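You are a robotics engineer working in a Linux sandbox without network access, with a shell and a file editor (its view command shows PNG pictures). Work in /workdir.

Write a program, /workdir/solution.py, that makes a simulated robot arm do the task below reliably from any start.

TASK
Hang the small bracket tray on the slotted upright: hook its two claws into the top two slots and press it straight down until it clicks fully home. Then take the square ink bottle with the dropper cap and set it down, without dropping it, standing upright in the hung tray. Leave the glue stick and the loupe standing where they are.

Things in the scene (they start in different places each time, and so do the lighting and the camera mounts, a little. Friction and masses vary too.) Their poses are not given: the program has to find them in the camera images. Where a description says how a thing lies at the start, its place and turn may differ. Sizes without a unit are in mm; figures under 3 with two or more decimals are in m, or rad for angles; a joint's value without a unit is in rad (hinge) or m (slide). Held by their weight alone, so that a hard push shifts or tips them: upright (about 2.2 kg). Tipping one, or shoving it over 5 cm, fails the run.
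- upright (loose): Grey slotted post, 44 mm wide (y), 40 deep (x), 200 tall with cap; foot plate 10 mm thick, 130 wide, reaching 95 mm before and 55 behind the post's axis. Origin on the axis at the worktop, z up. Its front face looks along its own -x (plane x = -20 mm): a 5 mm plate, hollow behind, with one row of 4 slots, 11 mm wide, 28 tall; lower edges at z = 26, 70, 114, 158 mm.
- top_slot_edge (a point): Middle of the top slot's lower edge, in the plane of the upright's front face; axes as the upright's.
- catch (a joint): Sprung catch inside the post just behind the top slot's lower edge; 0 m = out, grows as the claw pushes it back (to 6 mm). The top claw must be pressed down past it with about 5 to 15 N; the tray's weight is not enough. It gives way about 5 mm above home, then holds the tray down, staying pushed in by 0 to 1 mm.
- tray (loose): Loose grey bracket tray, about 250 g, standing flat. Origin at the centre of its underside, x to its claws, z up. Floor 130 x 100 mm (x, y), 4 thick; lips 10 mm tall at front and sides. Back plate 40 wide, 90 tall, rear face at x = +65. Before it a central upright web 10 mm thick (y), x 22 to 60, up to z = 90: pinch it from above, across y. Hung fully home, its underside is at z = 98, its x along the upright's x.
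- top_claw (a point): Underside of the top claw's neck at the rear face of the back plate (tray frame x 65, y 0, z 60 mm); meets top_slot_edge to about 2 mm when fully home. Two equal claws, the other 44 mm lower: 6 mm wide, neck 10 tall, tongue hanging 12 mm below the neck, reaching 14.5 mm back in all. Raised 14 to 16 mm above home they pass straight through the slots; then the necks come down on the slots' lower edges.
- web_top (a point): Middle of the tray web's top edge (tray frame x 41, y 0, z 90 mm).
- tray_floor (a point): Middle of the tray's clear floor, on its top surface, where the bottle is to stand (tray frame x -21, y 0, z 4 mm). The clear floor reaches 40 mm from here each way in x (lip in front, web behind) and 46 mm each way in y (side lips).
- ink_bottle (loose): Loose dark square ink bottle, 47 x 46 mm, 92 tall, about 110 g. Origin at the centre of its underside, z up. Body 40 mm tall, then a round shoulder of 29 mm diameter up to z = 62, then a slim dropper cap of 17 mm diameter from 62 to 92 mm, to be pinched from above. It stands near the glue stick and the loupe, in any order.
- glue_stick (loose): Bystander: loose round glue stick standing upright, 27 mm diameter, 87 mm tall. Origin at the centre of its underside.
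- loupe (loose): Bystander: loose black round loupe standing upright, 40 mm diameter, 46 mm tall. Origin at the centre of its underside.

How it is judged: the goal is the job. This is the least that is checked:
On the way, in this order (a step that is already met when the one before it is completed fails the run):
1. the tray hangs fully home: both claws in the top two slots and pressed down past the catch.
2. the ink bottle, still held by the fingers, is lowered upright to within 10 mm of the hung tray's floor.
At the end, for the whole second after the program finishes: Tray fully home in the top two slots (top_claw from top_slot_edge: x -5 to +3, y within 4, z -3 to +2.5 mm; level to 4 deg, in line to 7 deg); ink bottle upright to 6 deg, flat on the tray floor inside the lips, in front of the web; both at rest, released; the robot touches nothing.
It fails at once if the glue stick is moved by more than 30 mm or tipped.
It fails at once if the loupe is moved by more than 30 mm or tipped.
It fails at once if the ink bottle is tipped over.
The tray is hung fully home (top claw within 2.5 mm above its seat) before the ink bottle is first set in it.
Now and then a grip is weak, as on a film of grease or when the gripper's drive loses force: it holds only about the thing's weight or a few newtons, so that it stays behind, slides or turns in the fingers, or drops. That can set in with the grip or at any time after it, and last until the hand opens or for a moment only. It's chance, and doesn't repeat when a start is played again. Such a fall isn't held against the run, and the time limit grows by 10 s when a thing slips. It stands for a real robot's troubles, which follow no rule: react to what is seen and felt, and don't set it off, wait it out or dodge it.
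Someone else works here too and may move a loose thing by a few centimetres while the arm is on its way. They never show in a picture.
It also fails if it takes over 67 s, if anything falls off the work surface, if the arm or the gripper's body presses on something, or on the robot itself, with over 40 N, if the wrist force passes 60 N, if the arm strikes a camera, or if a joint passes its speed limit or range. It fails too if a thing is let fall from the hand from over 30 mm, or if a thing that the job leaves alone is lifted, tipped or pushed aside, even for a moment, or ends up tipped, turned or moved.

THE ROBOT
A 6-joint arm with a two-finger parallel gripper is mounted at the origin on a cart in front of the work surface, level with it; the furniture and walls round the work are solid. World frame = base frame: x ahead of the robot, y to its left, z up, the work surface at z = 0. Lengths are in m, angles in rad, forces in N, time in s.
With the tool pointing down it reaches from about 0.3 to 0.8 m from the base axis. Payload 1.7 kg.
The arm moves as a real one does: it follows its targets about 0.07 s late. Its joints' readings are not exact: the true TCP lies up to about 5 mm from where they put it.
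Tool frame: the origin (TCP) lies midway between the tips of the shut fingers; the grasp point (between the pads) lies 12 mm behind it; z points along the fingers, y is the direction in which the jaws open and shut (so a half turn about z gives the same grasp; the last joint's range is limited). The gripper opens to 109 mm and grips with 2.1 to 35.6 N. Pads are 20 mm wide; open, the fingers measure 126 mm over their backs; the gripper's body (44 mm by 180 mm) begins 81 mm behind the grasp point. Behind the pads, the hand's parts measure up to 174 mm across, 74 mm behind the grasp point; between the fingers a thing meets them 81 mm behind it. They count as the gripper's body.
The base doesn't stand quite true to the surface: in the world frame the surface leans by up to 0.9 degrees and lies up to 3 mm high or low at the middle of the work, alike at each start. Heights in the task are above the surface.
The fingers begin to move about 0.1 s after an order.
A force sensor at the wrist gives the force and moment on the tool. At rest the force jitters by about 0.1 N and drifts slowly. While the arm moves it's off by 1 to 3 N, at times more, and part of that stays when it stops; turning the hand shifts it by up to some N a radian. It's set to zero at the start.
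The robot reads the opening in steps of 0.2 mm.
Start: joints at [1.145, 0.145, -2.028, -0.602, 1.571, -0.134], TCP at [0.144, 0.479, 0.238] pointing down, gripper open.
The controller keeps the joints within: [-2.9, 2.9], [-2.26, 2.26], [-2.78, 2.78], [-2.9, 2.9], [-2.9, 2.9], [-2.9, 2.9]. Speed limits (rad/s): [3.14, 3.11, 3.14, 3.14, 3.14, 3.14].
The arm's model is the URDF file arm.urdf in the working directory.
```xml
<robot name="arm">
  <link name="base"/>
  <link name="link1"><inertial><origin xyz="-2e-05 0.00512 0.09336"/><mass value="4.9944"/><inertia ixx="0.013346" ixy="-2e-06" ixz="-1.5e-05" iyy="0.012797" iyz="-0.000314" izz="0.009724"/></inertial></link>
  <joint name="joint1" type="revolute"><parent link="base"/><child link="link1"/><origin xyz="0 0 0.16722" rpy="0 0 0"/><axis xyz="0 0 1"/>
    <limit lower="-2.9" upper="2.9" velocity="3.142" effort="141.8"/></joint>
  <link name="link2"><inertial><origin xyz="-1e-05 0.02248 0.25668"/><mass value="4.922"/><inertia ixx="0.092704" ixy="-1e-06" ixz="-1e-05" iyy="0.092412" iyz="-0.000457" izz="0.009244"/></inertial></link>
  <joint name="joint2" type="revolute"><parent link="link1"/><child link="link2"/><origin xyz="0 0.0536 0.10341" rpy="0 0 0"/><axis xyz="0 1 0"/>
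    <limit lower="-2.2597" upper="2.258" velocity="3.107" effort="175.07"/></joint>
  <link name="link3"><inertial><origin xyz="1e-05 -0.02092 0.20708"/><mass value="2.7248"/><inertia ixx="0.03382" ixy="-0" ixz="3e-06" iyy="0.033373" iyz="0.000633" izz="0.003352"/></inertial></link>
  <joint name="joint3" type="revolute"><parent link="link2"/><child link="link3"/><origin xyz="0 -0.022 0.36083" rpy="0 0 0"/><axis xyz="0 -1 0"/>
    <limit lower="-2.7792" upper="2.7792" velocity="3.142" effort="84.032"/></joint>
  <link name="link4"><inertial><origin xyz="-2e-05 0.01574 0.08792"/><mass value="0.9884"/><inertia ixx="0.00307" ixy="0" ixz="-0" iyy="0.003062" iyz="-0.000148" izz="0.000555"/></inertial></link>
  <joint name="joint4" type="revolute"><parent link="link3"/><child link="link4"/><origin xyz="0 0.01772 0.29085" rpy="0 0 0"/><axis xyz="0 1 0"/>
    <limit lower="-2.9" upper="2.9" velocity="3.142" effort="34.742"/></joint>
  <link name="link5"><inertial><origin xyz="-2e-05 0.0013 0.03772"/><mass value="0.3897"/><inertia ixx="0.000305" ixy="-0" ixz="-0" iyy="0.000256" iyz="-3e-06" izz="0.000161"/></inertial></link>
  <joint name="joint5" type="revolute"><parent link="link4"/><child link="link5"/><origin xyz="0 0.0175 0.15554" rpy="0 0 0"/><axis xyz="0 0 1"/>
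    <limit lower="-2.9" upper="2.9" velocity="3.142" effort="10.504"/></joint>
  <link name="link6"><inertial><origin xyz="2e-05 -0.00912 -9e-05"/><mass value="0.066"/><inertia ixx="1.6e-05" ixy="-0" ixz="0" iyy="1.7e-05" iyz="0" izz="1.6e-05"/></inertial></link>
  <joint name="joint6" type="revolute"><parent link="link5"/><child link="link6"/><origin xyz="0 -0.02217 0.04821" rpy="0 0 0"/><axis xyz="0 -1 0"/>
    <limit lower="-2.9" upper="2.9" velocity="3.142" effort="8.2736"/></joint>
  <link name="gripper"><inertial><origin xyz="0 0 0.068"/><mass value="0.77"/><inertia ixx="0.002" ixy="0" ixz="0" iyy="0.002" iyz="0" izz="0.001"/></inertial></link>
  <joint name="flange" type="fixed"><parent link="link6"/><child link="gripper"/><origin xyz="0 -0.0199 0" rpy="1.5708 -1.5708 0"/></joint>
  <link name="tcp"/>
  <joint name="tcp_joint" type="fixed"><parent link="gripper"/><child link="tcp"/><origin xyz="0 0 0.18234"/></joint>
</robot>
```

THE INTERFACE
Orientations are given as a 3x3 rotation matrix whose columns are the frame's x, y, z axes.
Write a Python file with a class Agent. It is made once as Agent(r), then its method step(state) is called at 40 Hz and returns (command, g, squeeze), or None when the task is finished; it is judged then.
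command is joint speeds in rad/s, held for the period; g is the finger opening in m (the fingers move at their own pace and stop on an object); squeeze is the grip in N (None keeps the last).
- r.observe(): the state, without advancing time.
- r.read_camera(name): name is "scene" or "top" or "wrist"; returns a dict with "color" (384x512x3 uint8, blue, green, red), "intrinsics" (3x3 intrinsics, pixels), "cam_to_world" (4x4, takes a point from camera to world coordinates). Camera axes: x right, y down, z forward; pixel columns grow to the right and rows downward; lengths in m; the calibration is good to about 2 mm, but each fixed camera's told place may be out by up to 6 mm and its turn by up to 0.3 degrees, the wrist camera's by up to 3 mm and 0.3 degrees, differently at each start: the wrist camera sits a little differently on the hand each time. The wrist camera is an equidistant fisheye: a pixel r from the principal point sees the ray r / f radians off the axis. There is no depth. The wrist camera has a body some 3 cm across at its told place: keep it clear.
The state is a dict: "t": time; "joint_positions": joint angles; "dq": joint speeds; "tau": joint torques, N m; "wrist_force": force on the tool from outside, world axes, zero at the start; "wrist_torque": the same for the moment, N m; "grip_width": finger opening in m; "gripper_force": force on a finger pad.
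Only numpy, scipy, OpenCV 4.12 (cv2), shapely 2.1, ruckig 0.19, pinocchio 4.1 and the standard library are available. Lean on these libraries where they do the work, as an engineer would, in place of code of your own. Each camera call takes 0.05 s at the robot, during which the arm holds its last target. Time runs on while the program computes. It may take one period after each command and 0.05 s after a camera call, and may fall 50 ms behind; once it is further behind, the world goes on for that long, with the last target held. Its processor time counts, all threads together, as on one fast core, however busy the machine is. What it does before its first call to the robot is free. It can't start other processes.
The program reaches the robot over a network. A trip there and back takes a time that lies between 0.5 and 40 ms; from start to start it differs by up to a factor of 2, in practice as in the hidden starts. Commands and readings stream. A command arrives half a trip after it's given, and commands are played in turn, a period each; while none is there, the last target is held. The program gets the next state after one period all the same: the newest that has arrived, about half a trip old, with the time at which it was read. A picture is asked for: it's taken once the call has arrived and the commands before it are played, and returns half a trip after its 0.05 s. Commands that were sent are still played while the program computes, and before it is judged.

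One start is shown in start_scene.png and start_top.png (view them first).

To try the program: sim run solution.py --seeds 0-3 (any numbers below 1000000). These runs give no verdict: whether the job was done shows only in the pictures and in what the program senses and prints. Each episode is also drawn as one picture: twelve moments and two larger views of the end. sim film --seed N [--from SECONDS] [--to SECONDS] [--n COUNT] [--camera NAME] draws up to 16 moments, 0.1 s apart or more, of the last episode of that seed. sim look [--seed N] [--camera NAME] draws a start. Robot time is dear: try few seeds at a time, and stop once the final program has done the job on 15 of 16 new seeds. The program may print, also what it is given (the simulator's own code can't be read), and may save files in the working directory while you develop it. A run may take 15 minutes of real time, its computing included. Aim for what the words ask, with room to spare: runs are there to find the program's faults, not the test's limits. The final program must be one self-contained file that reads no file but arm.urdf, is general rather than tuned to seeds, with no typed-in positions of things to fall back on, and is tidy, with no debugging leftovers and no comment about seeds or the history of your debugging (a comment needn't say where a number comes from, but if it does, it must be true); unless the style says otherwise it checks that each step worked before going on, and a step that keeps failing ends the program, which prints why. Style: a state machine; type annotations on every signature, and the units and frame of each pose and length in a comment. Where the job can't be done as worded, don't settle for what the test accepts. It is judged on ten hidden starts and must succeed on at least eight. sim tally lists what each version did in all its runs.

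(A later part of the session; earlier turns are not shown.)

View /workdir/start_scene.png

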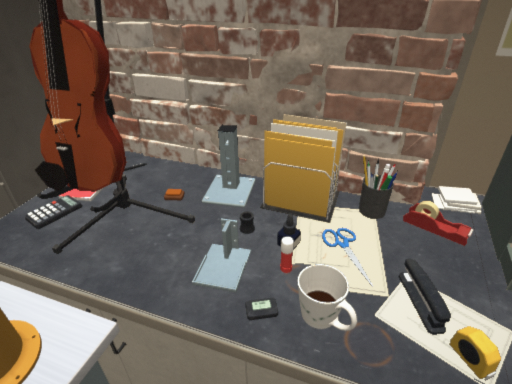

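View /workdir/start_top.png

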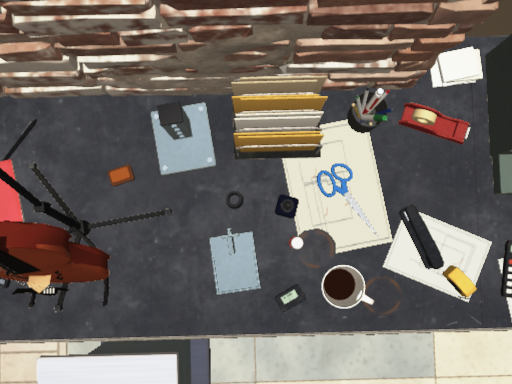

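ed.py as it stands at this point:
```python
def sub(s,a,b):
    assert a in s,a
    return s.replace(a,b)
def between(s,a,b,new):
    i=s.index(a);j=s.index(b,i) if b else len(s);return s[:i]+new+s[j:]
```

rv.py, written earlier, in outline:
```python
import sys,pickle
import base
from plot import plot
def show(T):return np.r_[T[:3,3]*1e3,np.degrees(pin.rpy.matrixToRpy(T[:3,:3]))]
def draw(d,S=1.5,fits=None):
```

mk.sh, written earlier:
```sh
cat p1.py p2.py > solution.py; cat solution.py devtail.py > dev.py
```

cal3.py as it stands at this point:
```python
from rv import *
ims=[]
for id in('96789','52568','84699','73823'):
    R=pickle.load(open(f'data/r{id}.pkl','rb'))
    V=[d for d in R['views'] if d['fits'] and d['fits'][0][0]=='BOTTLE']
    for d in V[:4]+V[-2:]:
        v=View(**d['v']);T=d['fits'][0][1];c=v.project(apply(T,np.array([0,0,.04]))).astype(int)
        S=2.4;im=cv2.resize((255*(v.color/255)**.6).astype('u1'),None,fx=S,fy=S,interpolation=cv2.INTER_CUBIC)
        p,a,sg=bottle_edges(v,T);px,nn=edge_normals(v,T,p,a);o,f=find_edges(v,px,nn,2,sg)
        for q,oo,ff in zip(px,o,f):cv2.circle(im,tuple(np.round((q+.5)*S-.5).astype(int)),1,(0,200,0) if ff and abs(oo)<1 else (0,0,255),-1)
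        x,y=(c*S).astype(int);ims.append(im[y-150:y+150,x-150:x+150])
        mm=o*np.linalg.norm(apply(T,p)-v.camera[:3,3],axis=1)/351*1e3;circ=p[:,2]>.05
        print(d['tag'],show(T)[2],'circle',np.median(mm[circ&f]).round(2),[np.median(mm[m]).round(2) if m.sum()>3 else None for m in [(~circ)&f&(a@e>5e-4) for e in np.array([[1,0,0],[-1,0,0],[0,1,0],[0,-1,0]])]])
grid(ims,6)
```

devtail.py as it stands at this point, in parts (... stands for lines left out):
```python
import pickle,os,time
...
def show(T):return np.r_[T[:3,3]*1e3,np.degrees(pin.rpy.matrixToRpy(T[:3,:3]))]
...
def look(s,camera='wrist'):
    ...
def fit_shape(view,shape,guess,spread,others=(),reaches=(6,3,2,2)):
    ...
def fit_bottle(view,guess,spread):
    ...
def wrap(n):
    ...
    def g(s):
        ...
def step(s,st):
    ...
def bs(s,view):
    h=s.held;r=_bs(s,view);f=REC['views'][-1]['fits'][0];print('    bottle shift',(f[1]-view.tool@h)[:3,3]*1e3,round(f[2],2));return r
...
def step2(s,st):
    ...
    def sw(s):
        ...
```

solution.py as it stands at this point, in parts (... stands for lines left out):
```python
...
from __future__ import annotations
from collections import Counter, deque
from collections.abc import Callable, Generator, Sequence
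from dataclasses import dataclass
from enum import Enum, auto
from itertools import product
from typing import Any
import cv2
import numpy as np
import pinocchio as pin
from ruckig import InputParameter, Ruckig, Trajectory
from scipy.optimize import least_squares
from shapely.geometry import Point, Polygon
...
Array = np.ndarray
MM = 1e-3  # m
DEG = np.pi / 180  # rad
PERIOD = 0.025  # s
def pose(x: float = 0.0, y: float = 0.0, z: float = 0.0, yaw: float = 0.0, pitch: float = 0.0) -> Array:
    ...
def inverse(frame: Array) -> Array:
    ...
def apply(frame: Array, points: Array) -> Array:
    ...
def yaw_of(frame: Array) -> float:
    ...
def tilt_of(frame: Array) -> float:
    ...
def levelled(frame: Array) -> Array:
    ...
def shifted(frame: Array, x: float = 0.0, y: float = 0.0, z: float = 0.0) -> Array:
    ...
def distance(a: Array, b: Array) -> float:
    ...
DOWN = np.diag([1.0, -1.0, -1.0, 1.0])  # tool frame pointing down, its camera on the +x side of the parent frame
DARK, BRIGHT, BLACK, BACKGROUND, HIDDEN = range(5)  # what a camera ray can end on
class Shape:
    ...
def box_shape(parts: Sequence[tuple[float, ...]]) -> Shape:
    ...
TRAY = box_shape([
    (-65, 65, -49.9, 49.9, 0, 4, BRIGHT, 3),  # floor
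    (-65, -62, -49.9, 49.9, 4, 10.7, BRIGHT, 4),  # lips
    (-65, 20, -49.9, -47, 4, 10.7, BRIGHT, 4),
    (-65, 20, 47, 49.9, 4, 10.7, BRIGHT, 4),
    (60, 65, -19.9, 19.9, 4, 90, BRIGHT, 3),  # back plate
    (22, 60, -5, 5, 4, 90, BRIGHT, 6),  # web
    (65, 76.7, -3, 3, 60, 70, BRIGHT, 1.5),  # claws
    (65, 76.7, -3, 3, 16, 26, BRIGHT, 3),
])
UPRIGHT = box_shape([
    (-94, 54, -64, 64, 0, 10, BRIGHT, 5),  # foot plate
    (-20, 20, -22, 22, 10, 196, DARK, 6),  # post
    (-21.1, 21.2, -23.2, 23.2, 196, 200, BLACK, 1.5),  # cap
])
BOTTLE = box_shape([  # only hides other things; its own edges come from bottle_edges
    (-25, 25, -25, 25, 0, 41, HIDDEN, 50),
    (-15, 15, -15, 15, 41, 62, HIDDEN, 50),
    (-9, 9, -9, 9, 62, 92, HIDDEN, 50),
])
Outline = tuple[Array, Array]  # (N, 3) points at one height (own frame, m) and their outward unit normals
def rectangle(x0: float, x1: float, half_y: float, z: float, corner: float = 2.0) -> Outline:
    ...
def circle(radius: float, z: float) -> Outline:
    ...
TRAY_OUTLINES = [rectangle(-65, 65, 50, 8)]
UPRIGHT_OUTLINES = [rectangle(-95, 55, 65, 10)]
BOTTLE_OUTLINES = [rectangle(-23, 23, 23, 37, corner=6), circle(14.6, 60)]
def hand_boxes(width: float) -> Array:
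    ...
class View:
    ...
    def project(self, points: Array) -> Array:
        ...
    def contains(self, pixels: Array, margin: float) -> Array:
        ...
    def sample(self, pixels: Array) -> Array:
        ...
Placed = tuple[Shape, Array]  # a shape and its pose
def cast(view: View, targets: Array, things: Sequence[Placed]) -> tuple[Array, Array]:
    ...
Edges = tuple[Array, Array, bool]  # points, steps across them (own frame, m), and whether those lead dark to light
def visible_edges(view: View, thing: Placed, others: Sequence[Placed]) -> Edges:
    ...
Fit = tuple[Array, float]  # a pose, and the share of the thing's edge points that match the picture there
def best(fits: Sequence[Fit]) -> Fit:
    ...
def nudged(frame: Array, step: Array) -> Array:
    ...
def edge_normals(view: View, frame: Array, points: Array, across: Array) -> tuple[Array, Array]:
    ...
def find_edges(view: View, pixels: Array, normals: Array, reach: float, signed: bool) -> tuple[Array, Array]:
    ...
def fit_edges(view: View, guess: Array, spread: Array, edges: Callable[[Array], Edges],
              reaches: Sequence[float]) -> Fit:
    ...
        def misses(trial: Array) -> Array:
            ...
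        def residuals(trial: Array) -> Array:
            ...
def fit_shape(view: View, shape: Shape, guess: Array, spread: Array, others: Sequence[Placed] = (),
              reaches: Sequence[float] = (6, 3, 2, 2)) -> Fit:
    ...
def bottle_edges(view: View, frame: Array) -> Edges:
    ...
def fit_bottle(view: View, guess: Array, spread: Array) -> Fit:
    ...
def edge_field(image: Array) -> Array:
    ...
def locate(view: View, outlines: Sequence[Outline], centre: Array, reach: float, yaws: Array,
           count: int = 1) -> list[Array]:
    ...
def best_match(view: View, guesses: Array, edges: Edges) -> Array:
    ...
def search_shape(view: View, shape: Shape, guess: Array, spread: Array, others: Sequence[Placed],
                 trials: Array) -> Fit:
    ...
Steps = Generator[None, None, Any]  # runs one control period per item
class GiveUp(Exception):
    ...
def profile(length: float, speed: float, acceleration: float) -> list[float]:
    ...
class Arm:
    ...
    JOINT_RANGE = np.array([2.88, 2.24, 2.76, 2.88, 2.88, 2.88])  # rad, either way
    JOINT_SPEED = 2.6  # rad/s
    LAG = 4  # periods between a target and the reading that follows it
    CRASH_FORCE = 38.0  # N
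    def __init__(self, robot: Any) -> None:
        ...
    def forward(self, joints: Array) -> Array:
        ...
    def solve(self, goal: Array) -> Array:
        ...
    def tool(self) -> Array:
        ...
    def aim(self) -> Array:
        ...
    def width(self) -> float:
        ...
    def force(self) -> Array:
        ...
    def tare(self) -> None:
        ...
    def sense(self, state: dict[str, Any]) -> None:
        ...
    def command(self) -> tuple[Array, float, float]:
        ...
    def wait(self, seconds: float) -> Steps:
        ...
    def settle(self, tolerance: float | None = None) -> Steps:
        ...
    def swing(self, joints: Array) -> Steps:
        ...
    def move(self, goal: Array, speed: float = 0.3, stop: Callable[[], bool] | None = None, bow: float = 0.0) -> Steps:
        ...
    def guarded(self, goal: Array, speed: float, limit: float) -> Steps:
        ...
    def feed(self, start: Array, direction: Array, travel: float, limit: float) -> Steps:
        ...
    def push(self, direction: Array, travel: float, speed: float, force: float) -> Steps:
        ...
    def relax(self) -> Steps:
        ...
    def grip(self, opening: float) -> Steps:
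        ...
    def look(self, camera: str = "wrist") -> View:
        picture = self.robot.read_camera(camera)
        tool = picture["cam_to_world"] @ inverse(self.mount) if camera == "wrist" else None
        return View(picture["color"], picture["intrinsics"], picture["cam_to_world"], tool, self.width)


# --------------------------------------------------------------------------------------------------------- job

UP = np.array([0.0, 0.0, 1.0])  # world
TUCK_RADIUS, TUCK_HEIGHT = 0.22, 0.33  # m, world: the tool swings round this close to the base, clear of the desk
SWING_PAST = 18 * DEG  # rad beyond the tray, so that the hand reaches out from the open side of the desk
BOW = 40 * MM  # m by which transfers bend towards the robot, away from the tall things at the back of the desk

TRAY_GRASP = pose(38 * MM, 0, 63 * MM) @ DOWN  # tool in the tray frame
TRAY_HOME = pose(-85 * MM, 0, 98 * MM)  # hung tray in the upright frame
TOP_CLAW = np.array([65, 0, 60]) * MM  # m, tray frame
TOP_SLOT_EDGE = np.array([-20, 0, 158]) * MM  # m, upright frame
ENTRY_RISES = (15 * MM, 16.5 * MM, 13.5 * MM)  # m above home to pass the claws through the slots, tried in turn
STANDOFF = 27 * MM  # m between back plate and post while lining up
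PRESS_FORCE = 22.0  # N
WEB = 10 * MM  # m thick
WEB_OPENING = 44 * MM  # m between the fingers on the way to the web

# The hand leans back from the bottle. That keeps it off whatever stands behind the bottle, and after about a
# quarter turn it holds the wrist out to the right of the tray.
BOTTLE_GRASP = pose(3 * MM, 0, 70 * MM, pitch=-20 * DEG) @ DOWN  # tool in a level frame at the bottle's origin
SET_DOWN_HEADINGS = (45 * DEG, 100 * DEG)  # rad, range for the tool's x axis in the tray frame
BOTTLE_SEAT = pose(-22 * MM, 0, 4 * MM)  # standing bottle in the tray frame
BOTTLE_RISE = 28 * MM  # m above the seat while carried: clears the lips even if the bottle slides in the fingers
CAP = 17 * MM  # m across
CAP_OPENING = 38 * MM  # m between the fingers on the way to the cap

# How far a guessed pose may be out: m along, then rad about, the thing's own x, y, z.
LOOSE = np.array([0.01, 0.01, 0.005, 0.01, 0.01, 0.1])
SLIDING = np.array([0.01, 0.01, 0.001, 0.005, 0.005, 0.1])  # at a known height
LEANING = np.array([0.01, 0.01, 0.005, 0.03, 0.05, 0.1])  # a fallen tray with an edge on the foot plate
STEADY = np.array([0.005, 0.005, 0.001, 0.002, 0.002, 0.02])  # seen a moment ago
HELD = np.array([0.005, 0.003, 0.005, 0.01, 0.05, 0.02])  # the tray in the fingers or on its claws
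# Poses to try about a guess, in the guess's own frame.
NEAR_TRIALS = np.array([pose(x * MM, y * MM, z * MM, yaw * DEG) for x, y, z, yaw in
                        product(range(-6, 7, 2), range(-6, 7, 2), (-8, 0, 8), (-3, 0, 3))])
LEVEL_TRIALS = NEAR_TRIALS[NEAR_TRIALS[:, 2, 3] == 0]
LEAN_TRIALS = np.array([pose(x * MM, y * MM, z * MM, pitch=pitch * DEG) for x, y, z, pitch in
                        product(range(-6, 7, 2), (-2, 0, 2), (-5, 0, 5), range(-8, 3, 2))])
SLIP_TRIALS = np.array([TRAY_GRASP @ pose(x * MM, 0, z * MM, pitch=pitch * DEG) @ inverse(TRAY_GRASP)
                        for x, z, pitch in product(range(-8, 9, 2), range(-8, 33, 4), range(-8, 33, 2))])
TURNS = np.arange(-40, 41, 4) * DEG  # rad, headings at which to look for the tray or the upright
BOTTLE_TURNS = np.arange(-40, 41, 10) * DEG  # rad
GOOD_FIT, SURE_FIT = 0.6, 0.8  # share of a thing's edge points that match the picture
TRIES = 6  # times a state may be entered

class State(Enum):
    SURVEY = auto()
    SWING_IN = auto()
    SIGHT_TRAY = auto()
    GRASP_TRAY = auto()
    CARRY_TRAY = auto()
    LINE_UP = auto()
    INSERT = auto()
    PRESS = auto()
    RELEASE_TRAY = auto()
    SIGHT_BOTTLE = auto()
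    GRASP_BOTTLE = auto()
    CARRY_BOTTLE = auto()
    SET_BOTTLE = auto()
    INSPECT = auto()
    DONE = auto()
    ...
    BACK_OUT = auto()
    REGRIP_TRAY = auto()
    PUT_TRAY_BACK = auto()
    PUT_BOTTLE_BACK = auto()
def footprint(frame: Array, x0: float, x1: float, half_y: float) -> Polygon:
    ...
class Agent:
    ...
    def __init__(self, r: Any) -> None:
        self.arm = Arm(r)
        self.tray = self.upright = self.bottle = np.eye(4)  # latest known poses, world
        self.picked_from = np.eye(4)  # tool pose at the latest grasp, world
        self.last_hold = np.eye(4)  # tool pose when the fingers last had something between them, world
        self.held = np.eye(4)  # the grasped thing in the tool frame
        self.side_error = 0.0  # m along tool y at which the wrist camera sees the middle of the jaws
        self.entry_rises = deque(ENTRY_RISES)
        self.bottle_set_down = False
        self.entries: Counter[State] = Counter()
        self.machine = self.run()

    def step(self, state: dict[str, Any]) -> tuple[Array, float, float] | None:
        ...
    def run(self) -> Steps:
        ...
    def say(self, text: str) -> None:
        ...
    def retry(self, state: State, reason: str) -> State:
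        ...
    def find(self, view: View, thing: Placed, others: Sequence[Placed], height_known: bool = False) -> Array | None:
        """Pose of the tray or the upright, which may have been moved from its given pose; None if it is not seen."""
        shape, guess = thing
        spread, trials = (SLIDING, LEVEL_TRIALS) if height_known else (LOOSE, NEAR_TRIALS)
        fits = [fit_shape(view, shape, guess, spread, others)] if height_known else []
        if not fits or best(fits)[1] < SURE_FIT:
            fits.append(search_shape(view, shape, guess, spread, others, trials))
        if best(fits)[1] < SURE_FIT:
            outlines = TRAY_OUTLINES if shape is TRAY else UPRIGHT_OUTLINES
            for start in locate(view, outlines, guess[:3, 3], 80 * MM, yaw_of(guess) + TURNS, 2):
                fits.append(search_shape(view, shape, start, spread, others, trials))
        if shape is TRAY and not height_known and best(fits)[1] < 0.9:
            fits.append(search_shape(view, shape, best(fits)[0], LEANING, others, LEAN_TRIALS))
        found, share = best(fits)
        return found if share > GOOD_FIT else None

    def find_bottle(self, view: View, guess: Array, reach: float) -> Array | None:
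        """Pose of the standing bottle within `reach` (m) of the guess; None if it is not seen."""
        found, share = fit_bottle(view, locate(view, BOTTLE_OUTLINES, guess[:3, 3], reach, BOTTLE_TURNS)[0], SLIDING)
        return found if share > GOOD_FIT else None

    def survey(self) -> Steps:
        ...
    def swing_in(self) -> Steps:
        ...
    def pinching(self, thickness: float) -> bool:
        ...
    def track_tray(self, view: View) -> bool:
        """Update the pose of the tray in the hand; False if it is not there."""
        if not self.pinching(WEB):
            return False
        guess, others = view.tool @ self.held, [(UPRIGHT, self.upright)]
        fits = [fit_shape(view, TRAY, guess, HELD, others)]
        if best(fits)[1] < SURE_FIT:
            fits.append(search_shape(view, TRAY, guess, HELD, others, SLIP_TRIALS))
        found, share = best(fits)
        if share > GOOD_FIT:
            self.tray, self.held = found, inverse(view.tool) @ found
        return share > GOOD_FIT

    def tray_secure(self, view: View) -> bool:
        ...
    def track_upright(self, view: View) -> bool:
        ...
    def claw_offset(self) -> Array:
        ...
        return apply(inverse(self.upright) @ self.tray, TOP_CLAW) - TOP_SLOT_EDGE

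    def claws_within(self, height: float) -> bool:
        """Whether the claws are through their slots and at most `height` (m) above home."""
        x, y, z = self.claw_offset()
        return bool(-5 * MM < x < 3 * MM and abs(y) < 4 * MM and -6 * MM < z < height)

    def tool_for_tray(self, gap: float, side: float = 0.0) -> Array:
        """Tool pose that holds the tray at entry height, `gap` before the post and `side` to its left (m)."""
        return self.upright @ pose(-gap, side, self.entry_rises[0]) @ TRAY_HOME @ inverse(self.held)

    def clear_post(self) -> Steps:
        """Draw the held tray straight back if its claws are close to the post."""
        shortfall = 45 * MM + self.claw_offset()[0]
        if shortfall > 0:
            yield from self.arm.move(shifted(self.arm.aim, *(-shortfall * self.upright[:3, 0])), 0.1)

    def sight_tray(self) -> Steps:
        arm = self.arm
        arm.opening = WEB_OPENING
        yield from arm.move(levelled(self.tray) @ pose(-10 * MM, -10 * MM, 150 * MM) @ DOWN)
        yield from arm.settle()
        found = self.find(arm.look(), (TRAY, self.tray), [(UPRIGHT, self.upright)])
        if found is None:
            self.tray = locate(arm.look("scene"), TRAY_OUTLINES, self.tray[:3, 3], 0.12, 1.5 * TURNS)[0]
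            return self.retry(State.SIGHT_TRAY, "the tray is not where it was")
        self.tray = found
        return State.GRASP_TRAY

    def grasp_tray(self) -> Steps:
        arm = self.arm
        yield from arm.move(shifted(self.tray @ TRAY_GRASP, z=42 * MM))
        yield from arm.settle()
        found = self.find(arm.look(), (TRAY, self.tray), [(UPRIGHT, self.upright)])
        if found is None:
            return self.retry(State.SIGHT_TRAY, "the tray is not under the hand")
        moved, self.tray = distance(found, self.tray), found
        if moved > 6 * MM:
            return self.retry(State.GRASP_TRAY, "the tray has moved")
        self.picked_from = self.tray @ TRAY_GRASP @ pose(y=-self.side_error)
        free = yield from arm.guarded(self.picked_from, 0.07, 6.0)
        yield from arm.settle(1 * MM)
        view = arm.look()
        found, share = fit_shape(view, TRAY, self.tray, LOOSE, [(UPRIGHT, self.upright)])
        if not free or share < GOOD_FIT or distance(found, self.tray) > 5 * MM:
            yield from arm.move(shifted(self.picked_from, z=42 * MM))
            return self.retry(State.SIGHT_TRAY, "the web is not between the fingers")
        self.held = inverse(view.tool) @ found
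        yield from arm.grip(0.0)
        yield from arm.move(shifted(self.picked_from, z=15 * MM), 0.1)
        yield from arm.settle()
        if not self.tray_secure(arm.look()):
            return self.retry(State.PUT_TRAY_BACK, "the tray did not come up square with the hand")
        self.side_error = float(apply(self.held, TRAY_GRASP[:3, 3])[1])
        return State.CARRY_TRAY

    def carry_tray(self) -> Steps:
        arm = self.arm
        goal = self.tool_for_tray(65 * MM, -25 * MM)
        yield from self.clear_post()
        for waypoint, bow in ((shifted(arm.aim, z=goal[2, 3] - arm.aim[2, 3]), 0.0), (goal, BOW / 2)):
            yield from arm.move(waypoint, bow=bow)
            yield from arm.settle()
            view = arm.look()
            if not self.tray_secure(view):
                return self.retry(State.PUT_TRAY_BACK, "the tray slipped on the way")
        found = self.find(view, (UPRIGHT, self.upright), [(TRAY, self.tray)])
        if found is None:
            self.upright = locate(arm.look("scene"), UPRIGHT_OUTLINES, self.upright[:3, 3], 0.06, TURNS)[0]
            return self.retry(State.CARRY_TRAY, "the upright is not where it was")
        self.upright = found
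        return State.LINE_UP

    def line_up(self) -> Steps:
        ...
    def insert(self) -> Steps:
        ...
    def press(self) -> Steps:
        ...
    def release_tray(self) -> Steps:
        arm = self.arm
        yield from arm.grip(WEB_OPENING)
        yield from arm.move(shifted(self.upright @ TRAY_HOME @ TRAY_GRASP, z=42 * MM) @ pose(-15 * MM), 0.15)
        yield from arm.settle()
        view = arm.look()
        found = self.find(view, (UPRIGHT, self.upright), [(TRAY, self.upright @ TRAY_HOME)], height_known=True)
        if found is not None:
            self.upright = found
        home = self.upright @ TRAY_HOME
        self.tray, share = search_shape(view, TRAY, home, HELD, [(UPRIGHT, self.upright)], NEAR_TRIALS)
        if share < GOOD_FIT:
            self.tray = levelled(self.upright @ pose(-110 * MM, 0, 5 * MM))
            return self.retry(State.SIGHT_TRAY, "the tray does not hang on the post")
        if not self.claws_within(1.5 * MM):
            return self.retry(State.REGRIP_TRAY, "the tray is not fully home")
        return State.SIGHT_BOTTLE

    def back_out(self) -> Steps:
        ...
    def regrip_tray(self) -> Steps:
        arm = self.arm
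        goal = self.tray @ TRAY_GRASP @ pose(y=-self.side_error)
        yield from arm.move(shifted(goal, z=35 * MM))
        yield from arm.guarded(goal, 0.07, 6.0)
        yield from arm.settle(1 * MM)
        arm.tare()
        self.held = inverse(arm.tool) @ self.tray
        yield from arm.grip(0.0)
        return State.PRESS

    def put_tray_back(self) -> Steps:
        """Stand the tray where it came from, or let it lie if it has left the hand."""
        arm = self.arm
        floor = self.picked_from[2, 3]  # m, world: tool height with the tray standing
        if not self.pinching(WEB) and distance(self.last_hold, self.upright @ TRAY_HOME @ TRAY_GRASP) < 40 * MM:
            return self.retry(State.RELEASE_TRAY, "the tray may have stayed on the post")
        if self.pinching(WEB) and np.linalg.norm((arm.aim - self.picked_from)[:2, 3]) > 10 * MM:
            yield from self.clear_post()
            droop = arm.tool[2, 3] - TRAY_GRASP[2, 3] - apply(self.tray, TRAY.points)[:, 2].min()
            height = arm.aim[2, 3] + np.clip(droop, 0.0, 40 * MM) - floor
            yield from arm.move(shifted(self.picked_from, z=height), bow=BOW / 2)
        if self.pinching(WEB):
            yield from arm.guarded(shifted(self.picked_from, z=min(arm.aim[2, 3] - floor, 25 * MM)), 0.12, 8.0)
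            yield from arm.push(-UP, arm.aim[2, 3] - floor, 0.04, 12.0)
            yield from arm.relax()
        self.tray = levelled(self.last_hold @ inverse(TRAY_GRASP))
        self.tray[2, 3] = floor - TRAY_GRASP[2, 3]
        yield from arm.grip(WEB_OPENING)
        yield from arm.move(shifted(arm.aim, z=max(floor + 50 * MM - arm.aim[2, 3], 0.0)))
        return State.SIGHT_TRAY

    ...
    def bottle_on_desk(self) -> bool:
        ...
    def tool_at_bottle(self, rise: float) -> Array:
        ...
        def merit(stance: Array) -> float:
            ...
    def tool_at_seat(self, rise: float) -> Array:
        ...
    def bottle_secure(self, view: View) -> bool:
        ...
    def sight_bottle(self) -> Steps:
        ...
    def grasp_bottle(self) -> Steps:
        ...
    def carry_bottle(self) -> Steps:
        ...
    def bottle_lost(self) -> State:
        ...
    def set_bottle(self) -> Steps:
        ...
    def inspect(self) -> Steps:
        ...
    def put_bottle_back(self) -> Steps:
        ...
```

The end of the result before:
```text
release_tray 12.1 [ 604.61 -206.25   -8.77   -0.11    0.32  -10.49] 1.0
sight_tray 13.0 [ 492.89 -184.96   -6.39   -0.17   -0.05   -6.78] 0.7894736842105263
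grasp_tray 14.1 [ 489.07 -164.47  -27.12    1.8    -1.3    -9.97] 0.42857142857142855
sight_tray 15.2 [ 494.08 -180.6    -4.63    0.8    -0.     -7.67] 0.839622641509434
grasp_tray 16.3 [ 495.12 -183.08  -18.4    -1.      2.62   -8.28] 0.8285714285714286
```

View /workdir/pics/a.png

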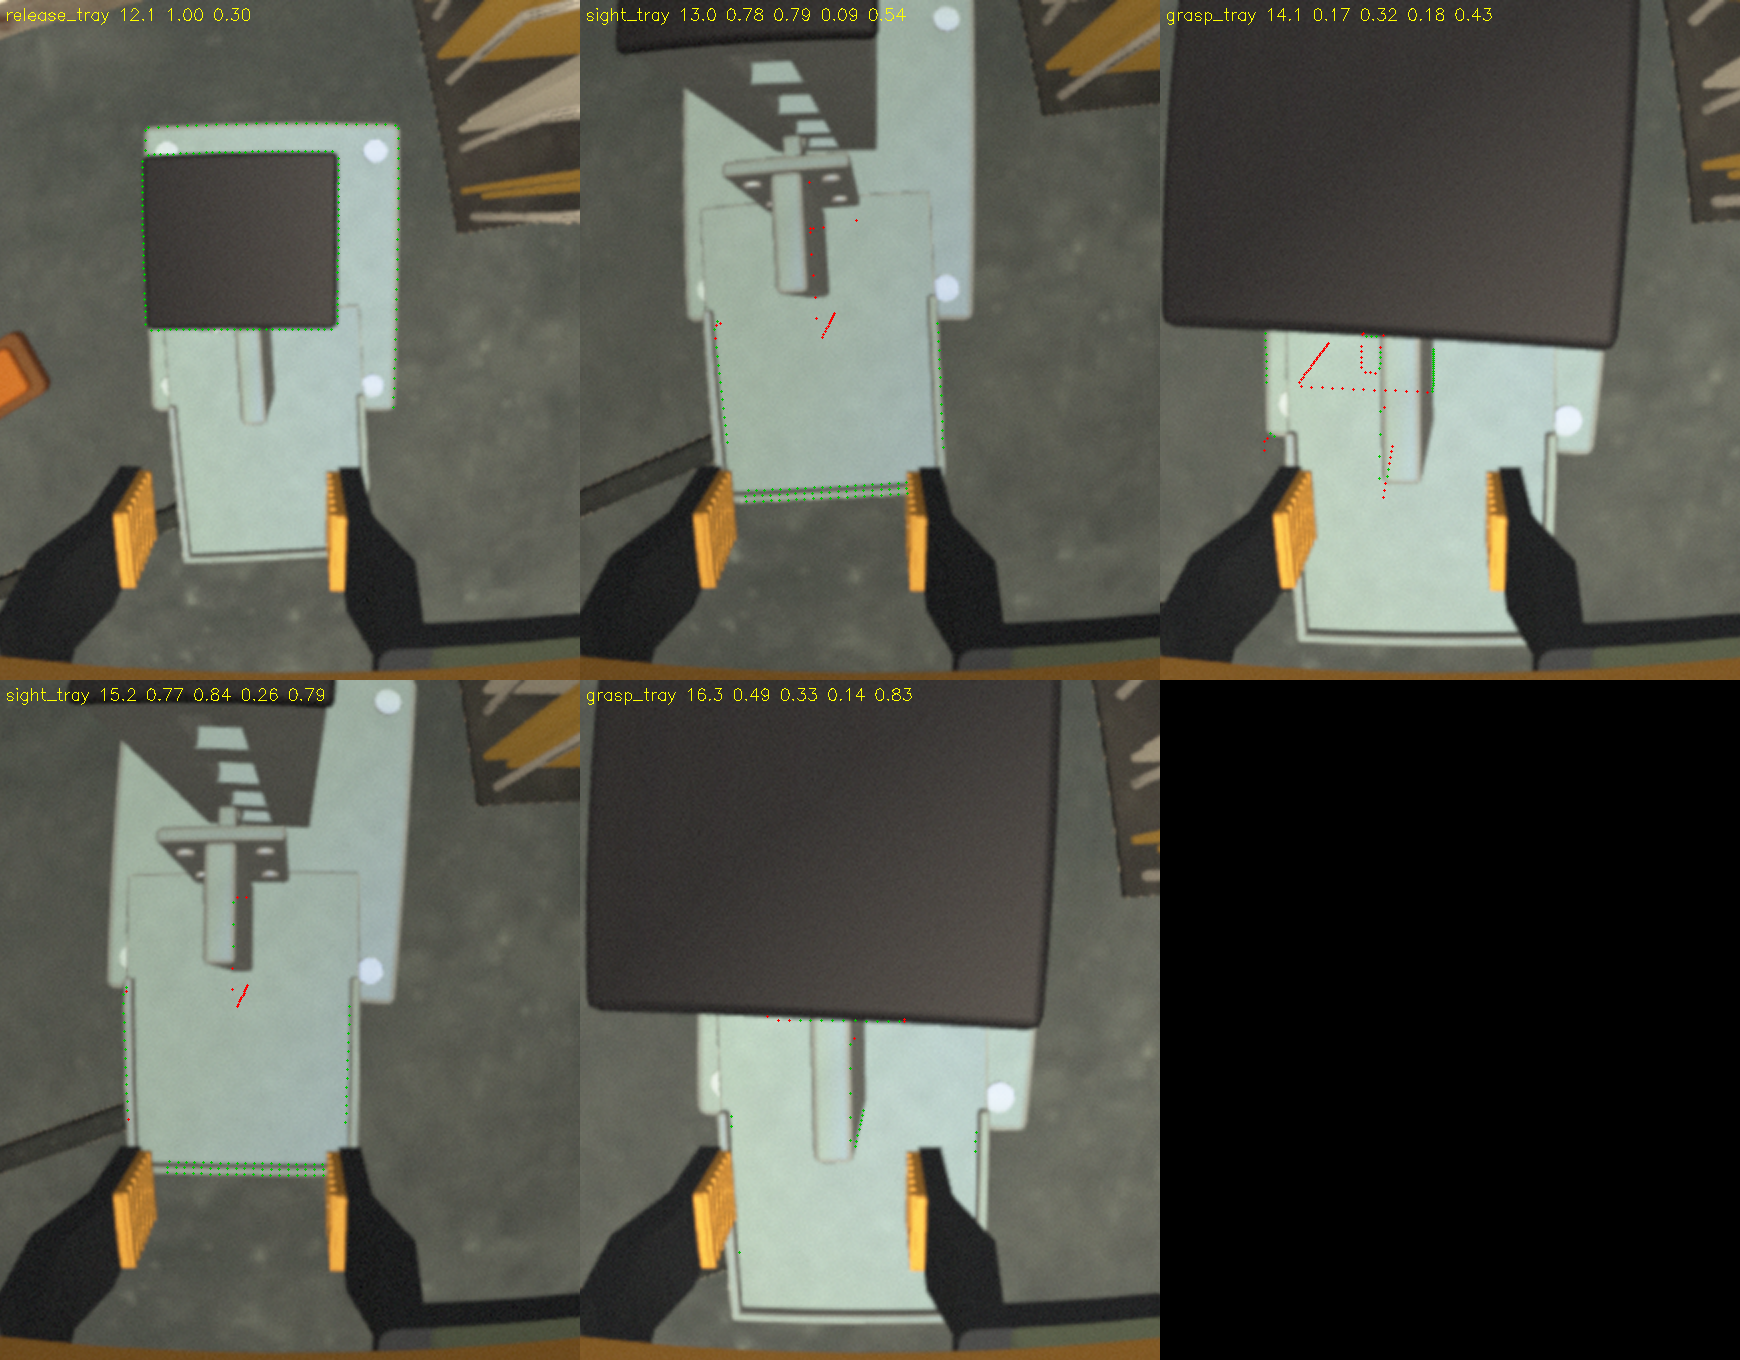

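```bash
cd /workdir; python3 - <<'E'
from ed import *
s=open('p2.py').read()
s=between(s,"        if shape is TRAY and not height_known","        found, share = best(fits)\n        return found if share > GOOD_FIT else None\n\n    def find_bottle","")
s=sub(s,"    def find_bottle",'''    def find_loose_tray(self, view: View) -> Array | None:
        """Pose of the tray on the desk or, after a fall, partly on the foot plate; None if it is not seen."""
        others = [(UPRIGHT, self.upright)]
        found = self.find(view, (TRAY, self.tray), others)
        rough = self.tray if found is None else found
        if not footprint(rough, -65, 65, 50).intersects(footprint(self.upright, -95, 55, 65)):
            return found
        flat = pose(*rough[:2, 3], self.upright[2, 3], yaw_of(rough))
        starts = [rough] + [flat @ rest for rest in RESTS]
        found, share = best([search_shape(view, TRAY, start, LEANING, others, LEVEL_TRIALS) for start in starts])
        return found if share > GOOD_FIT else None

    def find_bottle''')
s=between(s,"LEAN_TRIALS =","SLIP_TRIALS =","RESTS = [pose(z=10 * MM)] + [pose(-65 * MM, pitch=-lean * DEG) @ pose(65 * MM) for lean in (0, 4, 6, 8)]\n")
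s=s.replace("self.find(arm.look(), (TRAY, self.tray), [(UPRIGHT, self.upright)])","self.find_loose_tray(arm.look())")
s=sub(s,"pose(-110 * MM, 0, 5 * MM)","pose(-110 * MM)")
s=between(s,"    def grasp_tray","    def carry_tray",'''    def grasp_tray(self) -> Steps:
        arm = self.arm
        in_view = self.claw_offset()[0] < -POST_CLEARANCE  # nearer the post, its cap hides the tray from the camera
        yield from arm.move(shifted(self.tray @ TRAY_GRASP, z=42 * MM))
        yield from arm.settle()
        if in_view:
            found = self.find_loose_tray(arm.look())
            if found is None:
                return self.retry(State.SIGHT_TRAY, "the tray is not under the hand")
            moved, self.tray = distance(found, self.tray), found
            if moved > 6 * MM:
                return self.retry(State.GRASP_TRAY, "the tray has moved")
        self.picked_from = self.tray @ TRAY_GRASP @ pose(y=-self.side_error)
        ready = yield from arm.guarded(self.picked_from, 0.07, 6.0)
        yield from arm.settle(1 * MM)
        if ready and in_view:
            found, share = fit_shape(arm.look(), TRAY, self.tray, LOOSE, [(UPRIGHT, self.upright)])
            ready = share > GOOD_FIT and distance(found, self.tray) < 5 * MM
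        if not ready:
            yield from arm.move(shifted(self.picked_from, z=42 * MM))
            return self.retry(State.SIGHT_TRAY, "the web is not between the fingers")
        self.held = inverse(arm.tool) @ self.tray
        yield from arm.grip(0.0)
        yield from arm.move(shifted(self.picked_from, z=15 * MM), 0.1)
        yield from self.clear_post()
        yield from arm.settle()
        if not self.tray_secure(arm.look()):
            return self.retry(State.PUT_TRAY_BACK, "the tray did not come up square with the hand")
        self.side_error = float(apply(self.held, TRAY_GRASP[:3, 3])[1])
        return State.CARRY_TRAY

''')
s=sub(s,"shortfall = 45 * MM + self.claw_offset()[0]","shortfall = POST_CLEARANCE + self.claw_offset()[0]")
s=sub(s,"if shortfall > 0:","if shortfall > 2 * MM:")
s=sub(s,"PRESS_FORCE = 22","POST_CLEARANCE = 45 * MM  # m between back plate and post for moving the tray up or sideways\nPRESS_FORCE = 22")
open('p2.py','w').write(s)
E
sh mk.sh; python3 - <<'E'
from rv import *
A=Agent.__new__(Agent)
for id,ts in(('32910',(13.0,15.2)),('20811',(11.0,12.1,12.7))):
  R=pickle.load(open(f'data/r{id}.pkl','rb'))
  for d in R['views']:
    if float(d['tag'].split()[1]) in ts:
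        f=d['fits'][0];v=View(**d['v']);A.upright=f[5][0][1];A.tray=f[3]
        T=A.find_loose_tray(v);print(d['tag'],show(T),fit_shape(v,TRAY,T,LEANING,[(UPRIGHT,A.upright)])[1])
E
run(){ echo "$1" > inject; sim run dev.py --seeds $2 2>&1 | grep -v -e '^1 run' -e printed -e ' TRAY \[' -e 'bottle shift'; rm inject; }
run "('line_up',0.6,0.4,0.02)" 10
run "('insert',0.35,0.4,0.02)" 9
run "('carry_bottle',2.0,0.4,0.03)" 6
```

```text
sight_tray 13.0 [ 500.47 -184.92   11.13   -0.02    1.57   -7.16] 0.7425149700598802
sight_tray 15.2 [ 493.8  -180.45   -4.84    1.17   -0.74   -7.59] 0.839622641509434
sight_tray 11.0 [ 518.62 -202.77   -0.28   -0.36   -5.04   10.21] 0.9688888888888889
grasp_tray 12.1 [ 518.71 -203.33   -0.97   -0.13   -5.55    9.9 ] 0.9
grasp_tray 12.7 [ 517.98 -203.23   -0.46   -0.11   -5.04    9.83] 0.9078947368421053
seed 10: ran (52.75 s, 2.43 s of it while the program computed)
  peaks (forces smoothed over 0.04 s; joint_speed as a share of its limit): {'wrist_N': 22.31, 'joint_speed': 0.6}
    id 32910
      inject at 10.64 ('line_up', 0.6, 0.4, 0.02)
     11.0 s  the tray slipped before the post; going to PUT_TRAY_BACK
     11.0 s  the tray may have stayed on the post; going to RELEASE_TRAY
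     12.1 s  the tray does not hang on the post; going to SIGHT_TRAY
      12.1 release_tray claw [-25.33  -0.12 -97.64] [ 0.12 -0.32 -0.  ] F [0.4  0.06 2.91]
     16.6 s  the tray did not come up square with the hand; going to PUT_TRAY_BACK
     24.5 s  the tray did not come up square with the hand; going to PUT_TRAY_BACK
     32.4 s  the tray did not come up square with the hand; going to PUT_TRAY_BACK
     40.1 s  the tray did not come up square with the hand; going to PUT_TRAY_BACK
     48.1 s  the tray did not come up square with the hand; going to PUT_TRAY_BACK
     51.5 s  stopped in SIGHT_TRAY: the step keeps failing
seed 10 drawn, picture: /workdir/pics/film_47_10.png
seed 9: ran (54.56 s, 2.59 s of it while the program computed)
  peaks (forces smoothed over 0.04 s; joint_speed as a share of its limit): {'wrist_N': 24.02, 'joint_speed': 0.6}; upsets: ['tray was moved 22 mm at 4.4 s']
    id 82566
      inject at 11.17 ('insert', 0.35, 0.4, 0.02)
     13.0 s  the claws did not go in; going to BACK_OUT
      13.0 insert claw [ 2.52  0.08 15.83] [-0.02  0.11 -0.11] F [ 0.02 -0.27  2.27]
     14.7 s  the tray slipped before the post; going to PUT_TRAY_BACK
     14.7 s  the tray may have stayed on the post; going to RELEASE_TRAY
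     16.0 s  the tray does not hang on the post; going to SIGHT_TRAY
      16.0 release_tray claw [-25.1   -0.19 -97.89] [ 0.18 -0.1  -0.  ] F [ 0.03 -0.19 -0.03]
     20.7 s  the tray did not come up square with the hand; going to PUT_TRAY_BACK
     27.6 s  the tray did not come up square with the hand; going to PUT_TRAY_BACK
     34.7 s  the tray did not come up square with the hand; going to PUT_TRAY_BACK
     41.7 s  the tray did not come up square with the hand; going to PUT_TRAY_BACK
     49.5 s  the tray did not come up square with the hand; going to PUT_TRAY_BACK
     53.2 s  stopped in SIGHT_TRAY: the step keeps failing
seed 9 drawn, picture: /workdir/pics/film_48_9.png
seed 6: ran (30.78 s, 0.19 s of it while the program computed)
  peaks (forces smoothed over 0.04 s; joint_speed as a share of its limit): {'wrist_N': 24.06, 'joint_speed': 0.6}
    id 30812
      12.5 insert claw [-1.51  0.16 15.29] [-0.03  0.25 -0.09] F [-4.34  0.17  0.48]
      15.4 release_tray claw [-2.03  0.26 -1.58] [-0.24 -1.18  0.27] F [-0.09 -0.    2.37]
      inject at 21.62 ('carry_bottle', 2.0, 0.4, 0.03)
     22.1 s  the bottle has left the hand; going to INSPECT
     22.6 s  the bottle was not set down properly; going to GRASP_BOTTLE
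      bottle in tray [-22.45   0.07   3.59   0.22   0.63  -2.8 ] side 1.2
      bottle in tray [-21.53  -0.44   3.42   0.25   0.59  -0.11] side 1.2
     29.4 s  done: the tray hangs home and the bottle stands in it
seed 6 drawn, picture: /workdir/pics/film_49_6.png
```

```bash
cd /workdir; python3 - <<'E'
from rv import *
ims=[]
for id in('32910','82566'):
  R=pickle.load(open(f'data/r{id}.pkl','rb'))
  V=[d for d in R['views'] if d['tag'].startswith('sight_tray')][1:3]
  for d in V:
    f=max(d['fits'],key=lambda f:f[2]);v=View(**d['v']);U=f[5][0][1];o=[(UPRIGHT,U)];T=f[1];print(d['tag'],'used',show(inverse(U)@T),f[2])
    res=[]
    for z,p,x in product((0,5,10,15,20),(-8,-4,0,4),(-8,0,8)):
        g=pose(*T[:2,3],U[2,3]+z*MM,yaw_of(T),p*DEG)@pose(x*MM);r=search_shape(v,TRAY,g,LEANING,o,LEVEL_TRIALS);res.append((r[1],len(visible_edges(v,(TRAY,r[0]),o)[0]),r[0],(z,p,x)))
    res.sort(key=lambda r:-r[0])
    for r in res[:4]:print('   ',round(r[0],2),r[1],show(inverse(U)@r[2]),r[3])
    ims.append(draw(d,2,fits=[('TRAY',res[0][2],0,0,0,f[5])]))
  d=[d for d in R['views'] if d['tag'].startswith('grasp_tray')][3];f=max(d['fits'],key=lambda f:f[2]);print(d['tag'],show(DOWN@inverse(d['v']['tool'])@f[1]),f[2],show(inverse(U)@f[1]));ims.append(draw(d,2,fits=[f]))
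grid(ims,3)
E
```

View /workdir/pics/a.png

```text
sight_tray 13.1 used [-113.4     5.65    4.02    1.03   -0.31    2.95] 0.8090909090909091
    0.97 144 [-106.36    2.32   17.07   -0.22    7.1     3.4 ] (15, 4, 0)
    0.97 144 [-106.36    2.32   17.07   -0.22    7.1     3.4 ] (15, 4, 8)
    0.97 144 [-106.33    2.31   17.21   -0.21    7.07    3.41] (20, 4, 0)
    0.97 144 [-106.33    2.32   17.2    -0.21    7.07    3.41] (20, 4, 8)
sight_tray 20.7 used [-112.88    7.76    2.84    1.35   -0.87    3.43] 0.8363636363636363
    0.97 155 [-105.63    4.53   16.73   -0.33    7.09    3.5 ] (10, 4, 0)
    0.97 155 [-105.63    4.53   16.73   -0.33    7.09    3.5 ] (10, 4, 8)
    0.96 155 [-105.57    4.53   16.96   -0.23    6.94    3.5 ] (15, 4, 0)
    0.96 155 [-105.57    4.53   16.96   -0.23    6.94    3.5 ] (15, 4, 8)
grasp_tray 16.6 [-38.63   0.9  -49.43  -0.63   7.18   0.41] 0.35251798561151076 [-129.67    4.15   32.81    0.85    5.52    3.59]
sight_tray 16.9 used [-113.56    2.4    -0.89    0.24   -0.11    1.82] 0.794392523364486
    0.99 180 [-106.01    3.88   15.11   -0.1     5.3     1.95] (15, 0, 0)
    0.99 180 [-106.01    3.88   15.11   -0.1     5.3     1.95] (15, 0, 8)
    0.99 180 [-105.93    3.86   15.38   -0.12    5.22    1.95] (20, 0, 8)
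    0.98 180 [-106.03    3.87   15.07   -0.13    5.33    1.94] (15, 4, 0)
sight_tray 24.0 used [-106.59    3.15   15.63    0.11   -0.39    1.84] 0.8623853211009175
    0.96 157 [-105.46    3.18   15.47   -0.11    5.37    1.87] (20, 4, 0)
    0.96 157 [-105.46    3.18   15.47   -0.11    5.37    1.87] (20, 4, 8)
    0.96 157 [-105.44    3.2    15.47   -0.1     5.35    1.86] (15, 0, 8)
    0.95 152 [-105.54    3.2    15.18   -0.11    5.44    1.87] (10, 4, -8)
grasp_tray 20.7 [-38.91  -1.59 -63.04   0.09   2.1    0.16] 0.9699248120300752 [-132.58    4.12   32.31    0.03    4.85    1.98]
```

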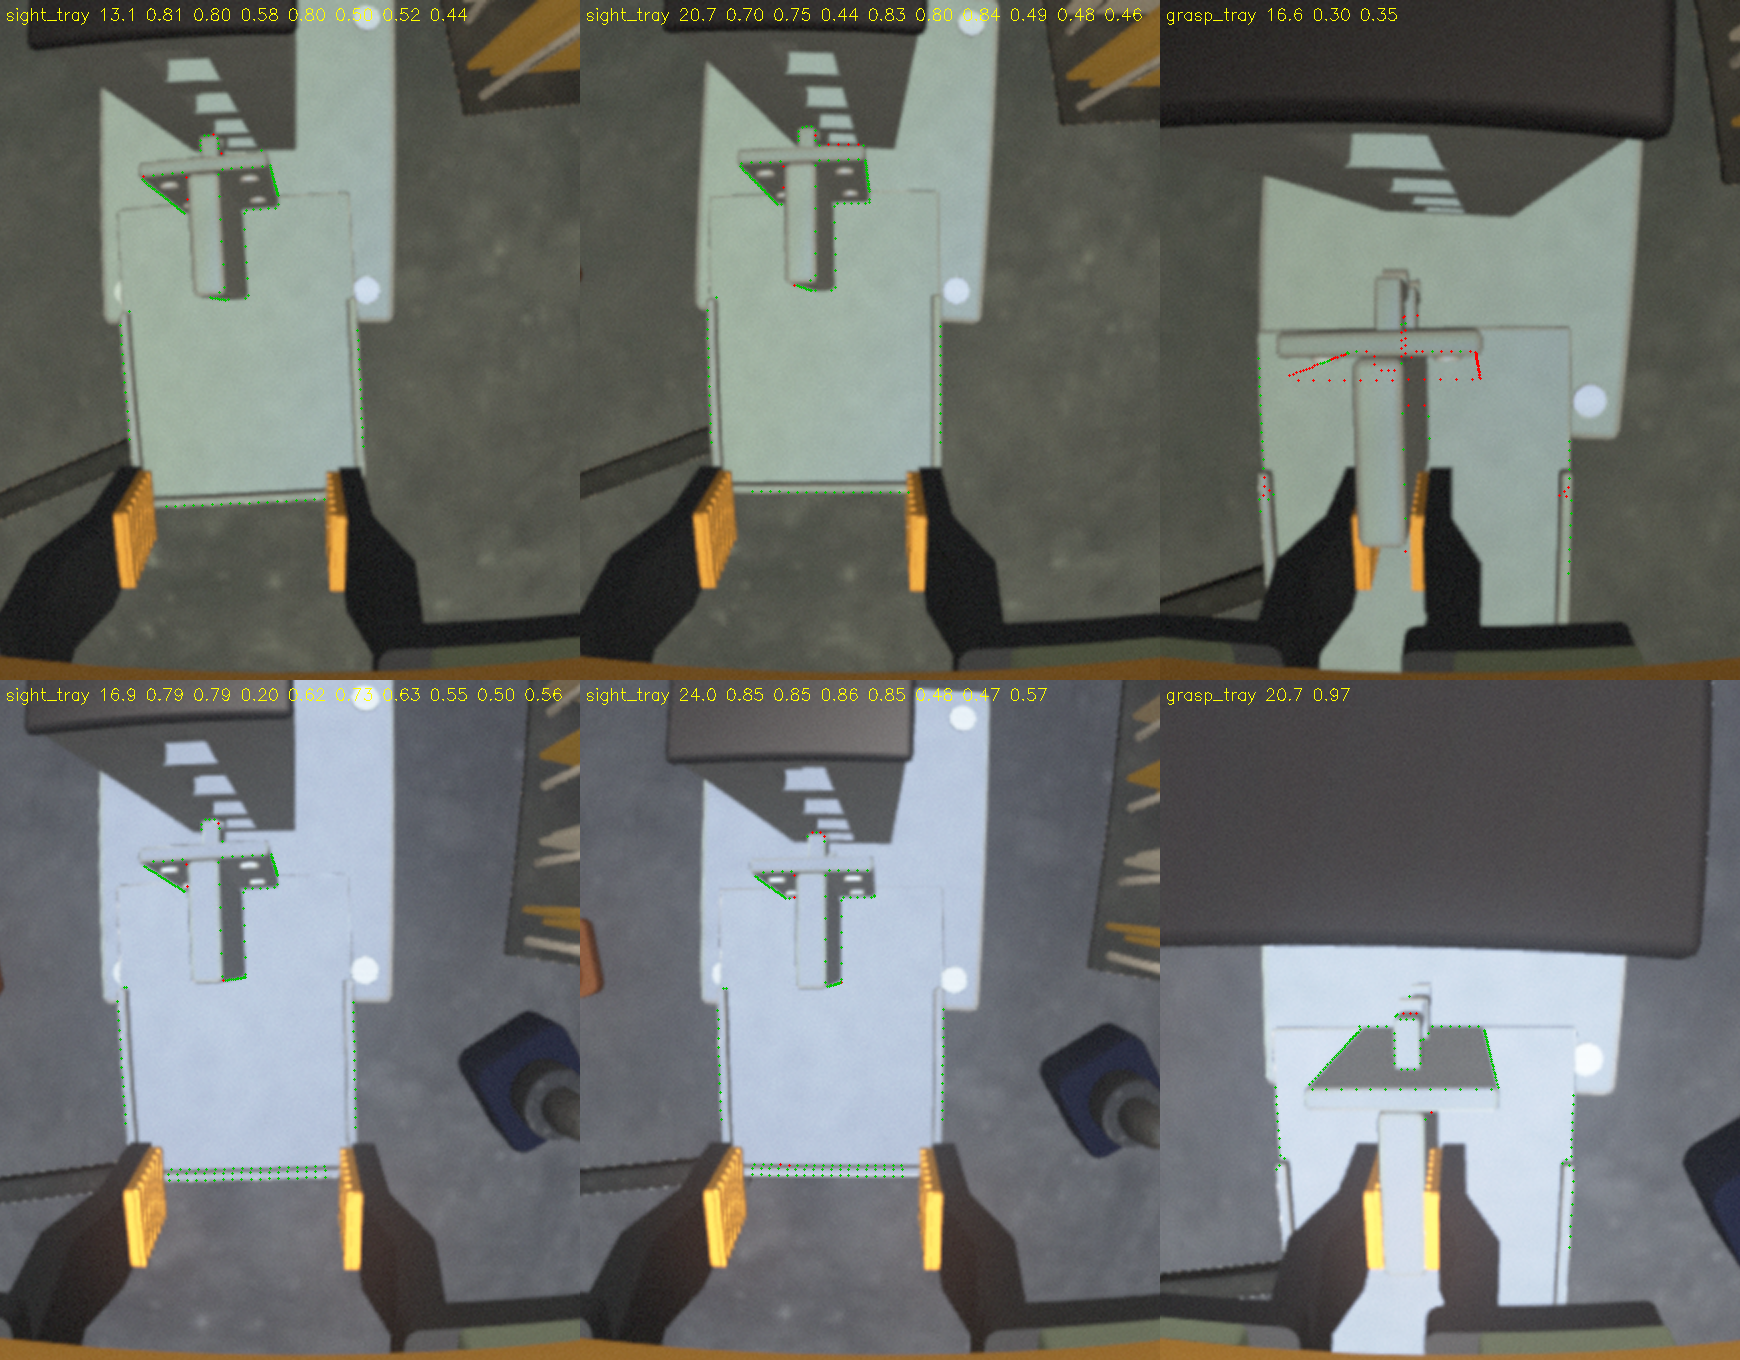

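```bash
cd /workdir; python3 - <<'E'
from ed import *
s=open('p2.py').read()
s=between(s,"RESTS =","SLIP_TRIALS =",'''RESTS = ([pose(-65 * MM, pitch=-lean * DEG) @ pose(65 * MM) for lean in (0, 4, 7)]  # front edge on the desk
         + [pose(65 * MM, 0, 10 * MM, pitch=lean * DEG) @ pose(-65 * MM) for lean in (0, 4, 7)])  # rear on the plate
''')
s=sub(s,'''        yield from arm.move(shifted(self.tray @ TRAY_GRASP, z=42 * MM))
        yield from arm.settle()
        if in_view:''','''        yield from arm.move(shifted(self.tool_at_tray(), z=42 * MM))
        yield from arm.settle()
        if in_view:''')
s=sub(s,'''        self.picked_from = self.tray @ TRAY_GRASP @ pose(y=-self.side_error)
        ready = yield from arm.guarded(self.picked_from, 0.07, 6.0)''','''        grasp = self.tool_at_tray()
        if tilt_of(self.tray) < 2 * DEG and self.tray[2, 3] < self.upright[2, 3] + 6 * MM:
            self.picked_from = grasp
        ready = yield from arm.guarded(grasp, 0.07, 6.0)''')
s=sub(s,"shifted(self.picked_from, z=42 * MM)","shifted(grasp, z=42 * MM)");s=sub(s,"shifted(self.picked_from, z=15 * MM)","shifted(grasp, z=15 * MM)")
s=sub(s,"    def tool_for_tray",'''    def tool_at_tray(self) -> Array:
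        """Tool pose that grasps the web where the tray is, with the hand upright even if the tray leans."""
        grasp = self.tray @ TRAY_GRASP @ pose(y=-self.side_error)
        return grasp if tilt_of(self.tray) < 2 * DEG else pose(*grasp[:3, 3], yaw_of(self.tray)) @ DOWN

    def tool_for_tray''')
s=sub(s,"        goal = self.tray @ TRAY_GRASP @ pose(y=-self.side_error)\n","        goal = self.tool_at_tray()\n")
s=sub(s,"# tool pose at the latest grasp, world","# tool pose at the latest grasp of a thing that stood properly, world")
s=sub(s,'''            height = arm.aim[2, 3] + np.clip(droop, 0.0, 40 * MM) - floor
''','''            height = 113 * MM + np.clip(droop, 0.0, 40 * MM)  # m, passes over the small things on the desk
            if arm.aim[2, 3] < floor + 100 * MM:
                yield from arm.move(shifted(arm.aim, z=floor + height - arm.aim[2, 3]))
''')
open('p2.py','w').write(s)
E
sh mk.sh; python3 - <<'E'
from rv import *
import time
A=Agent.__new__(Agent)
for id in('32910','82566','20811'):
  R=pickle.load(open(f'data/r{id}.pkl','rb'))
  for d in [d for d in R['views'] if d['tag'].startswith('sight_tray')][1:5]:
        f=d['fits'][0];v=View(**d['v']);A.upright=f[5][0][1];A.tray=f[3];t=time.time()
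        T=A.find_loose_tray(v);print(d['tag'],show(inverse(A.upright)@T),round(fit_shape(v,TRAY,T,LEANING,[(UPRIGHT,A.upright)])[1],2),round(time.time()-t,2))
E
```

```text
sight_tray 13.1 [-106.35    2.32   17.09   -0.22    7.09    3.41] 0.97 0.66
sight_tray 20.7 [-105.57    4.53   16.99   -0.22    6.95    3.51] 0.96 0.63
sight_tray 28.6 [-104.31    7.27   16.75    0.01    6.71    2.96] 0.96 0.63
sight_tray 36.5 [-103.63    9.35   16.88   -0.19    6.78    2.71] 0.95 0.47
sight_tray 16.9 [-106.04    3.87   15.04   -0.13    5.33    1.94] 0.98 0.65
sight_tray 24.0 [-105.49    3.19   15.34   -0.11    5.39    1.87] 0.95 0.46
sight_tray 31.1 [-104.99    2.7    14.85   -0.18    5.4     1.73] 0.98 0.62
sight_tray 38.2 [-104.62    2.24   15.41   -0.18    5.5     1.6 ] 0.95 0.61
sight_tray 11.0 [-139.92  -19.99   -0.15   -0.36   -5.04    2.19] 0.97 0.67
```

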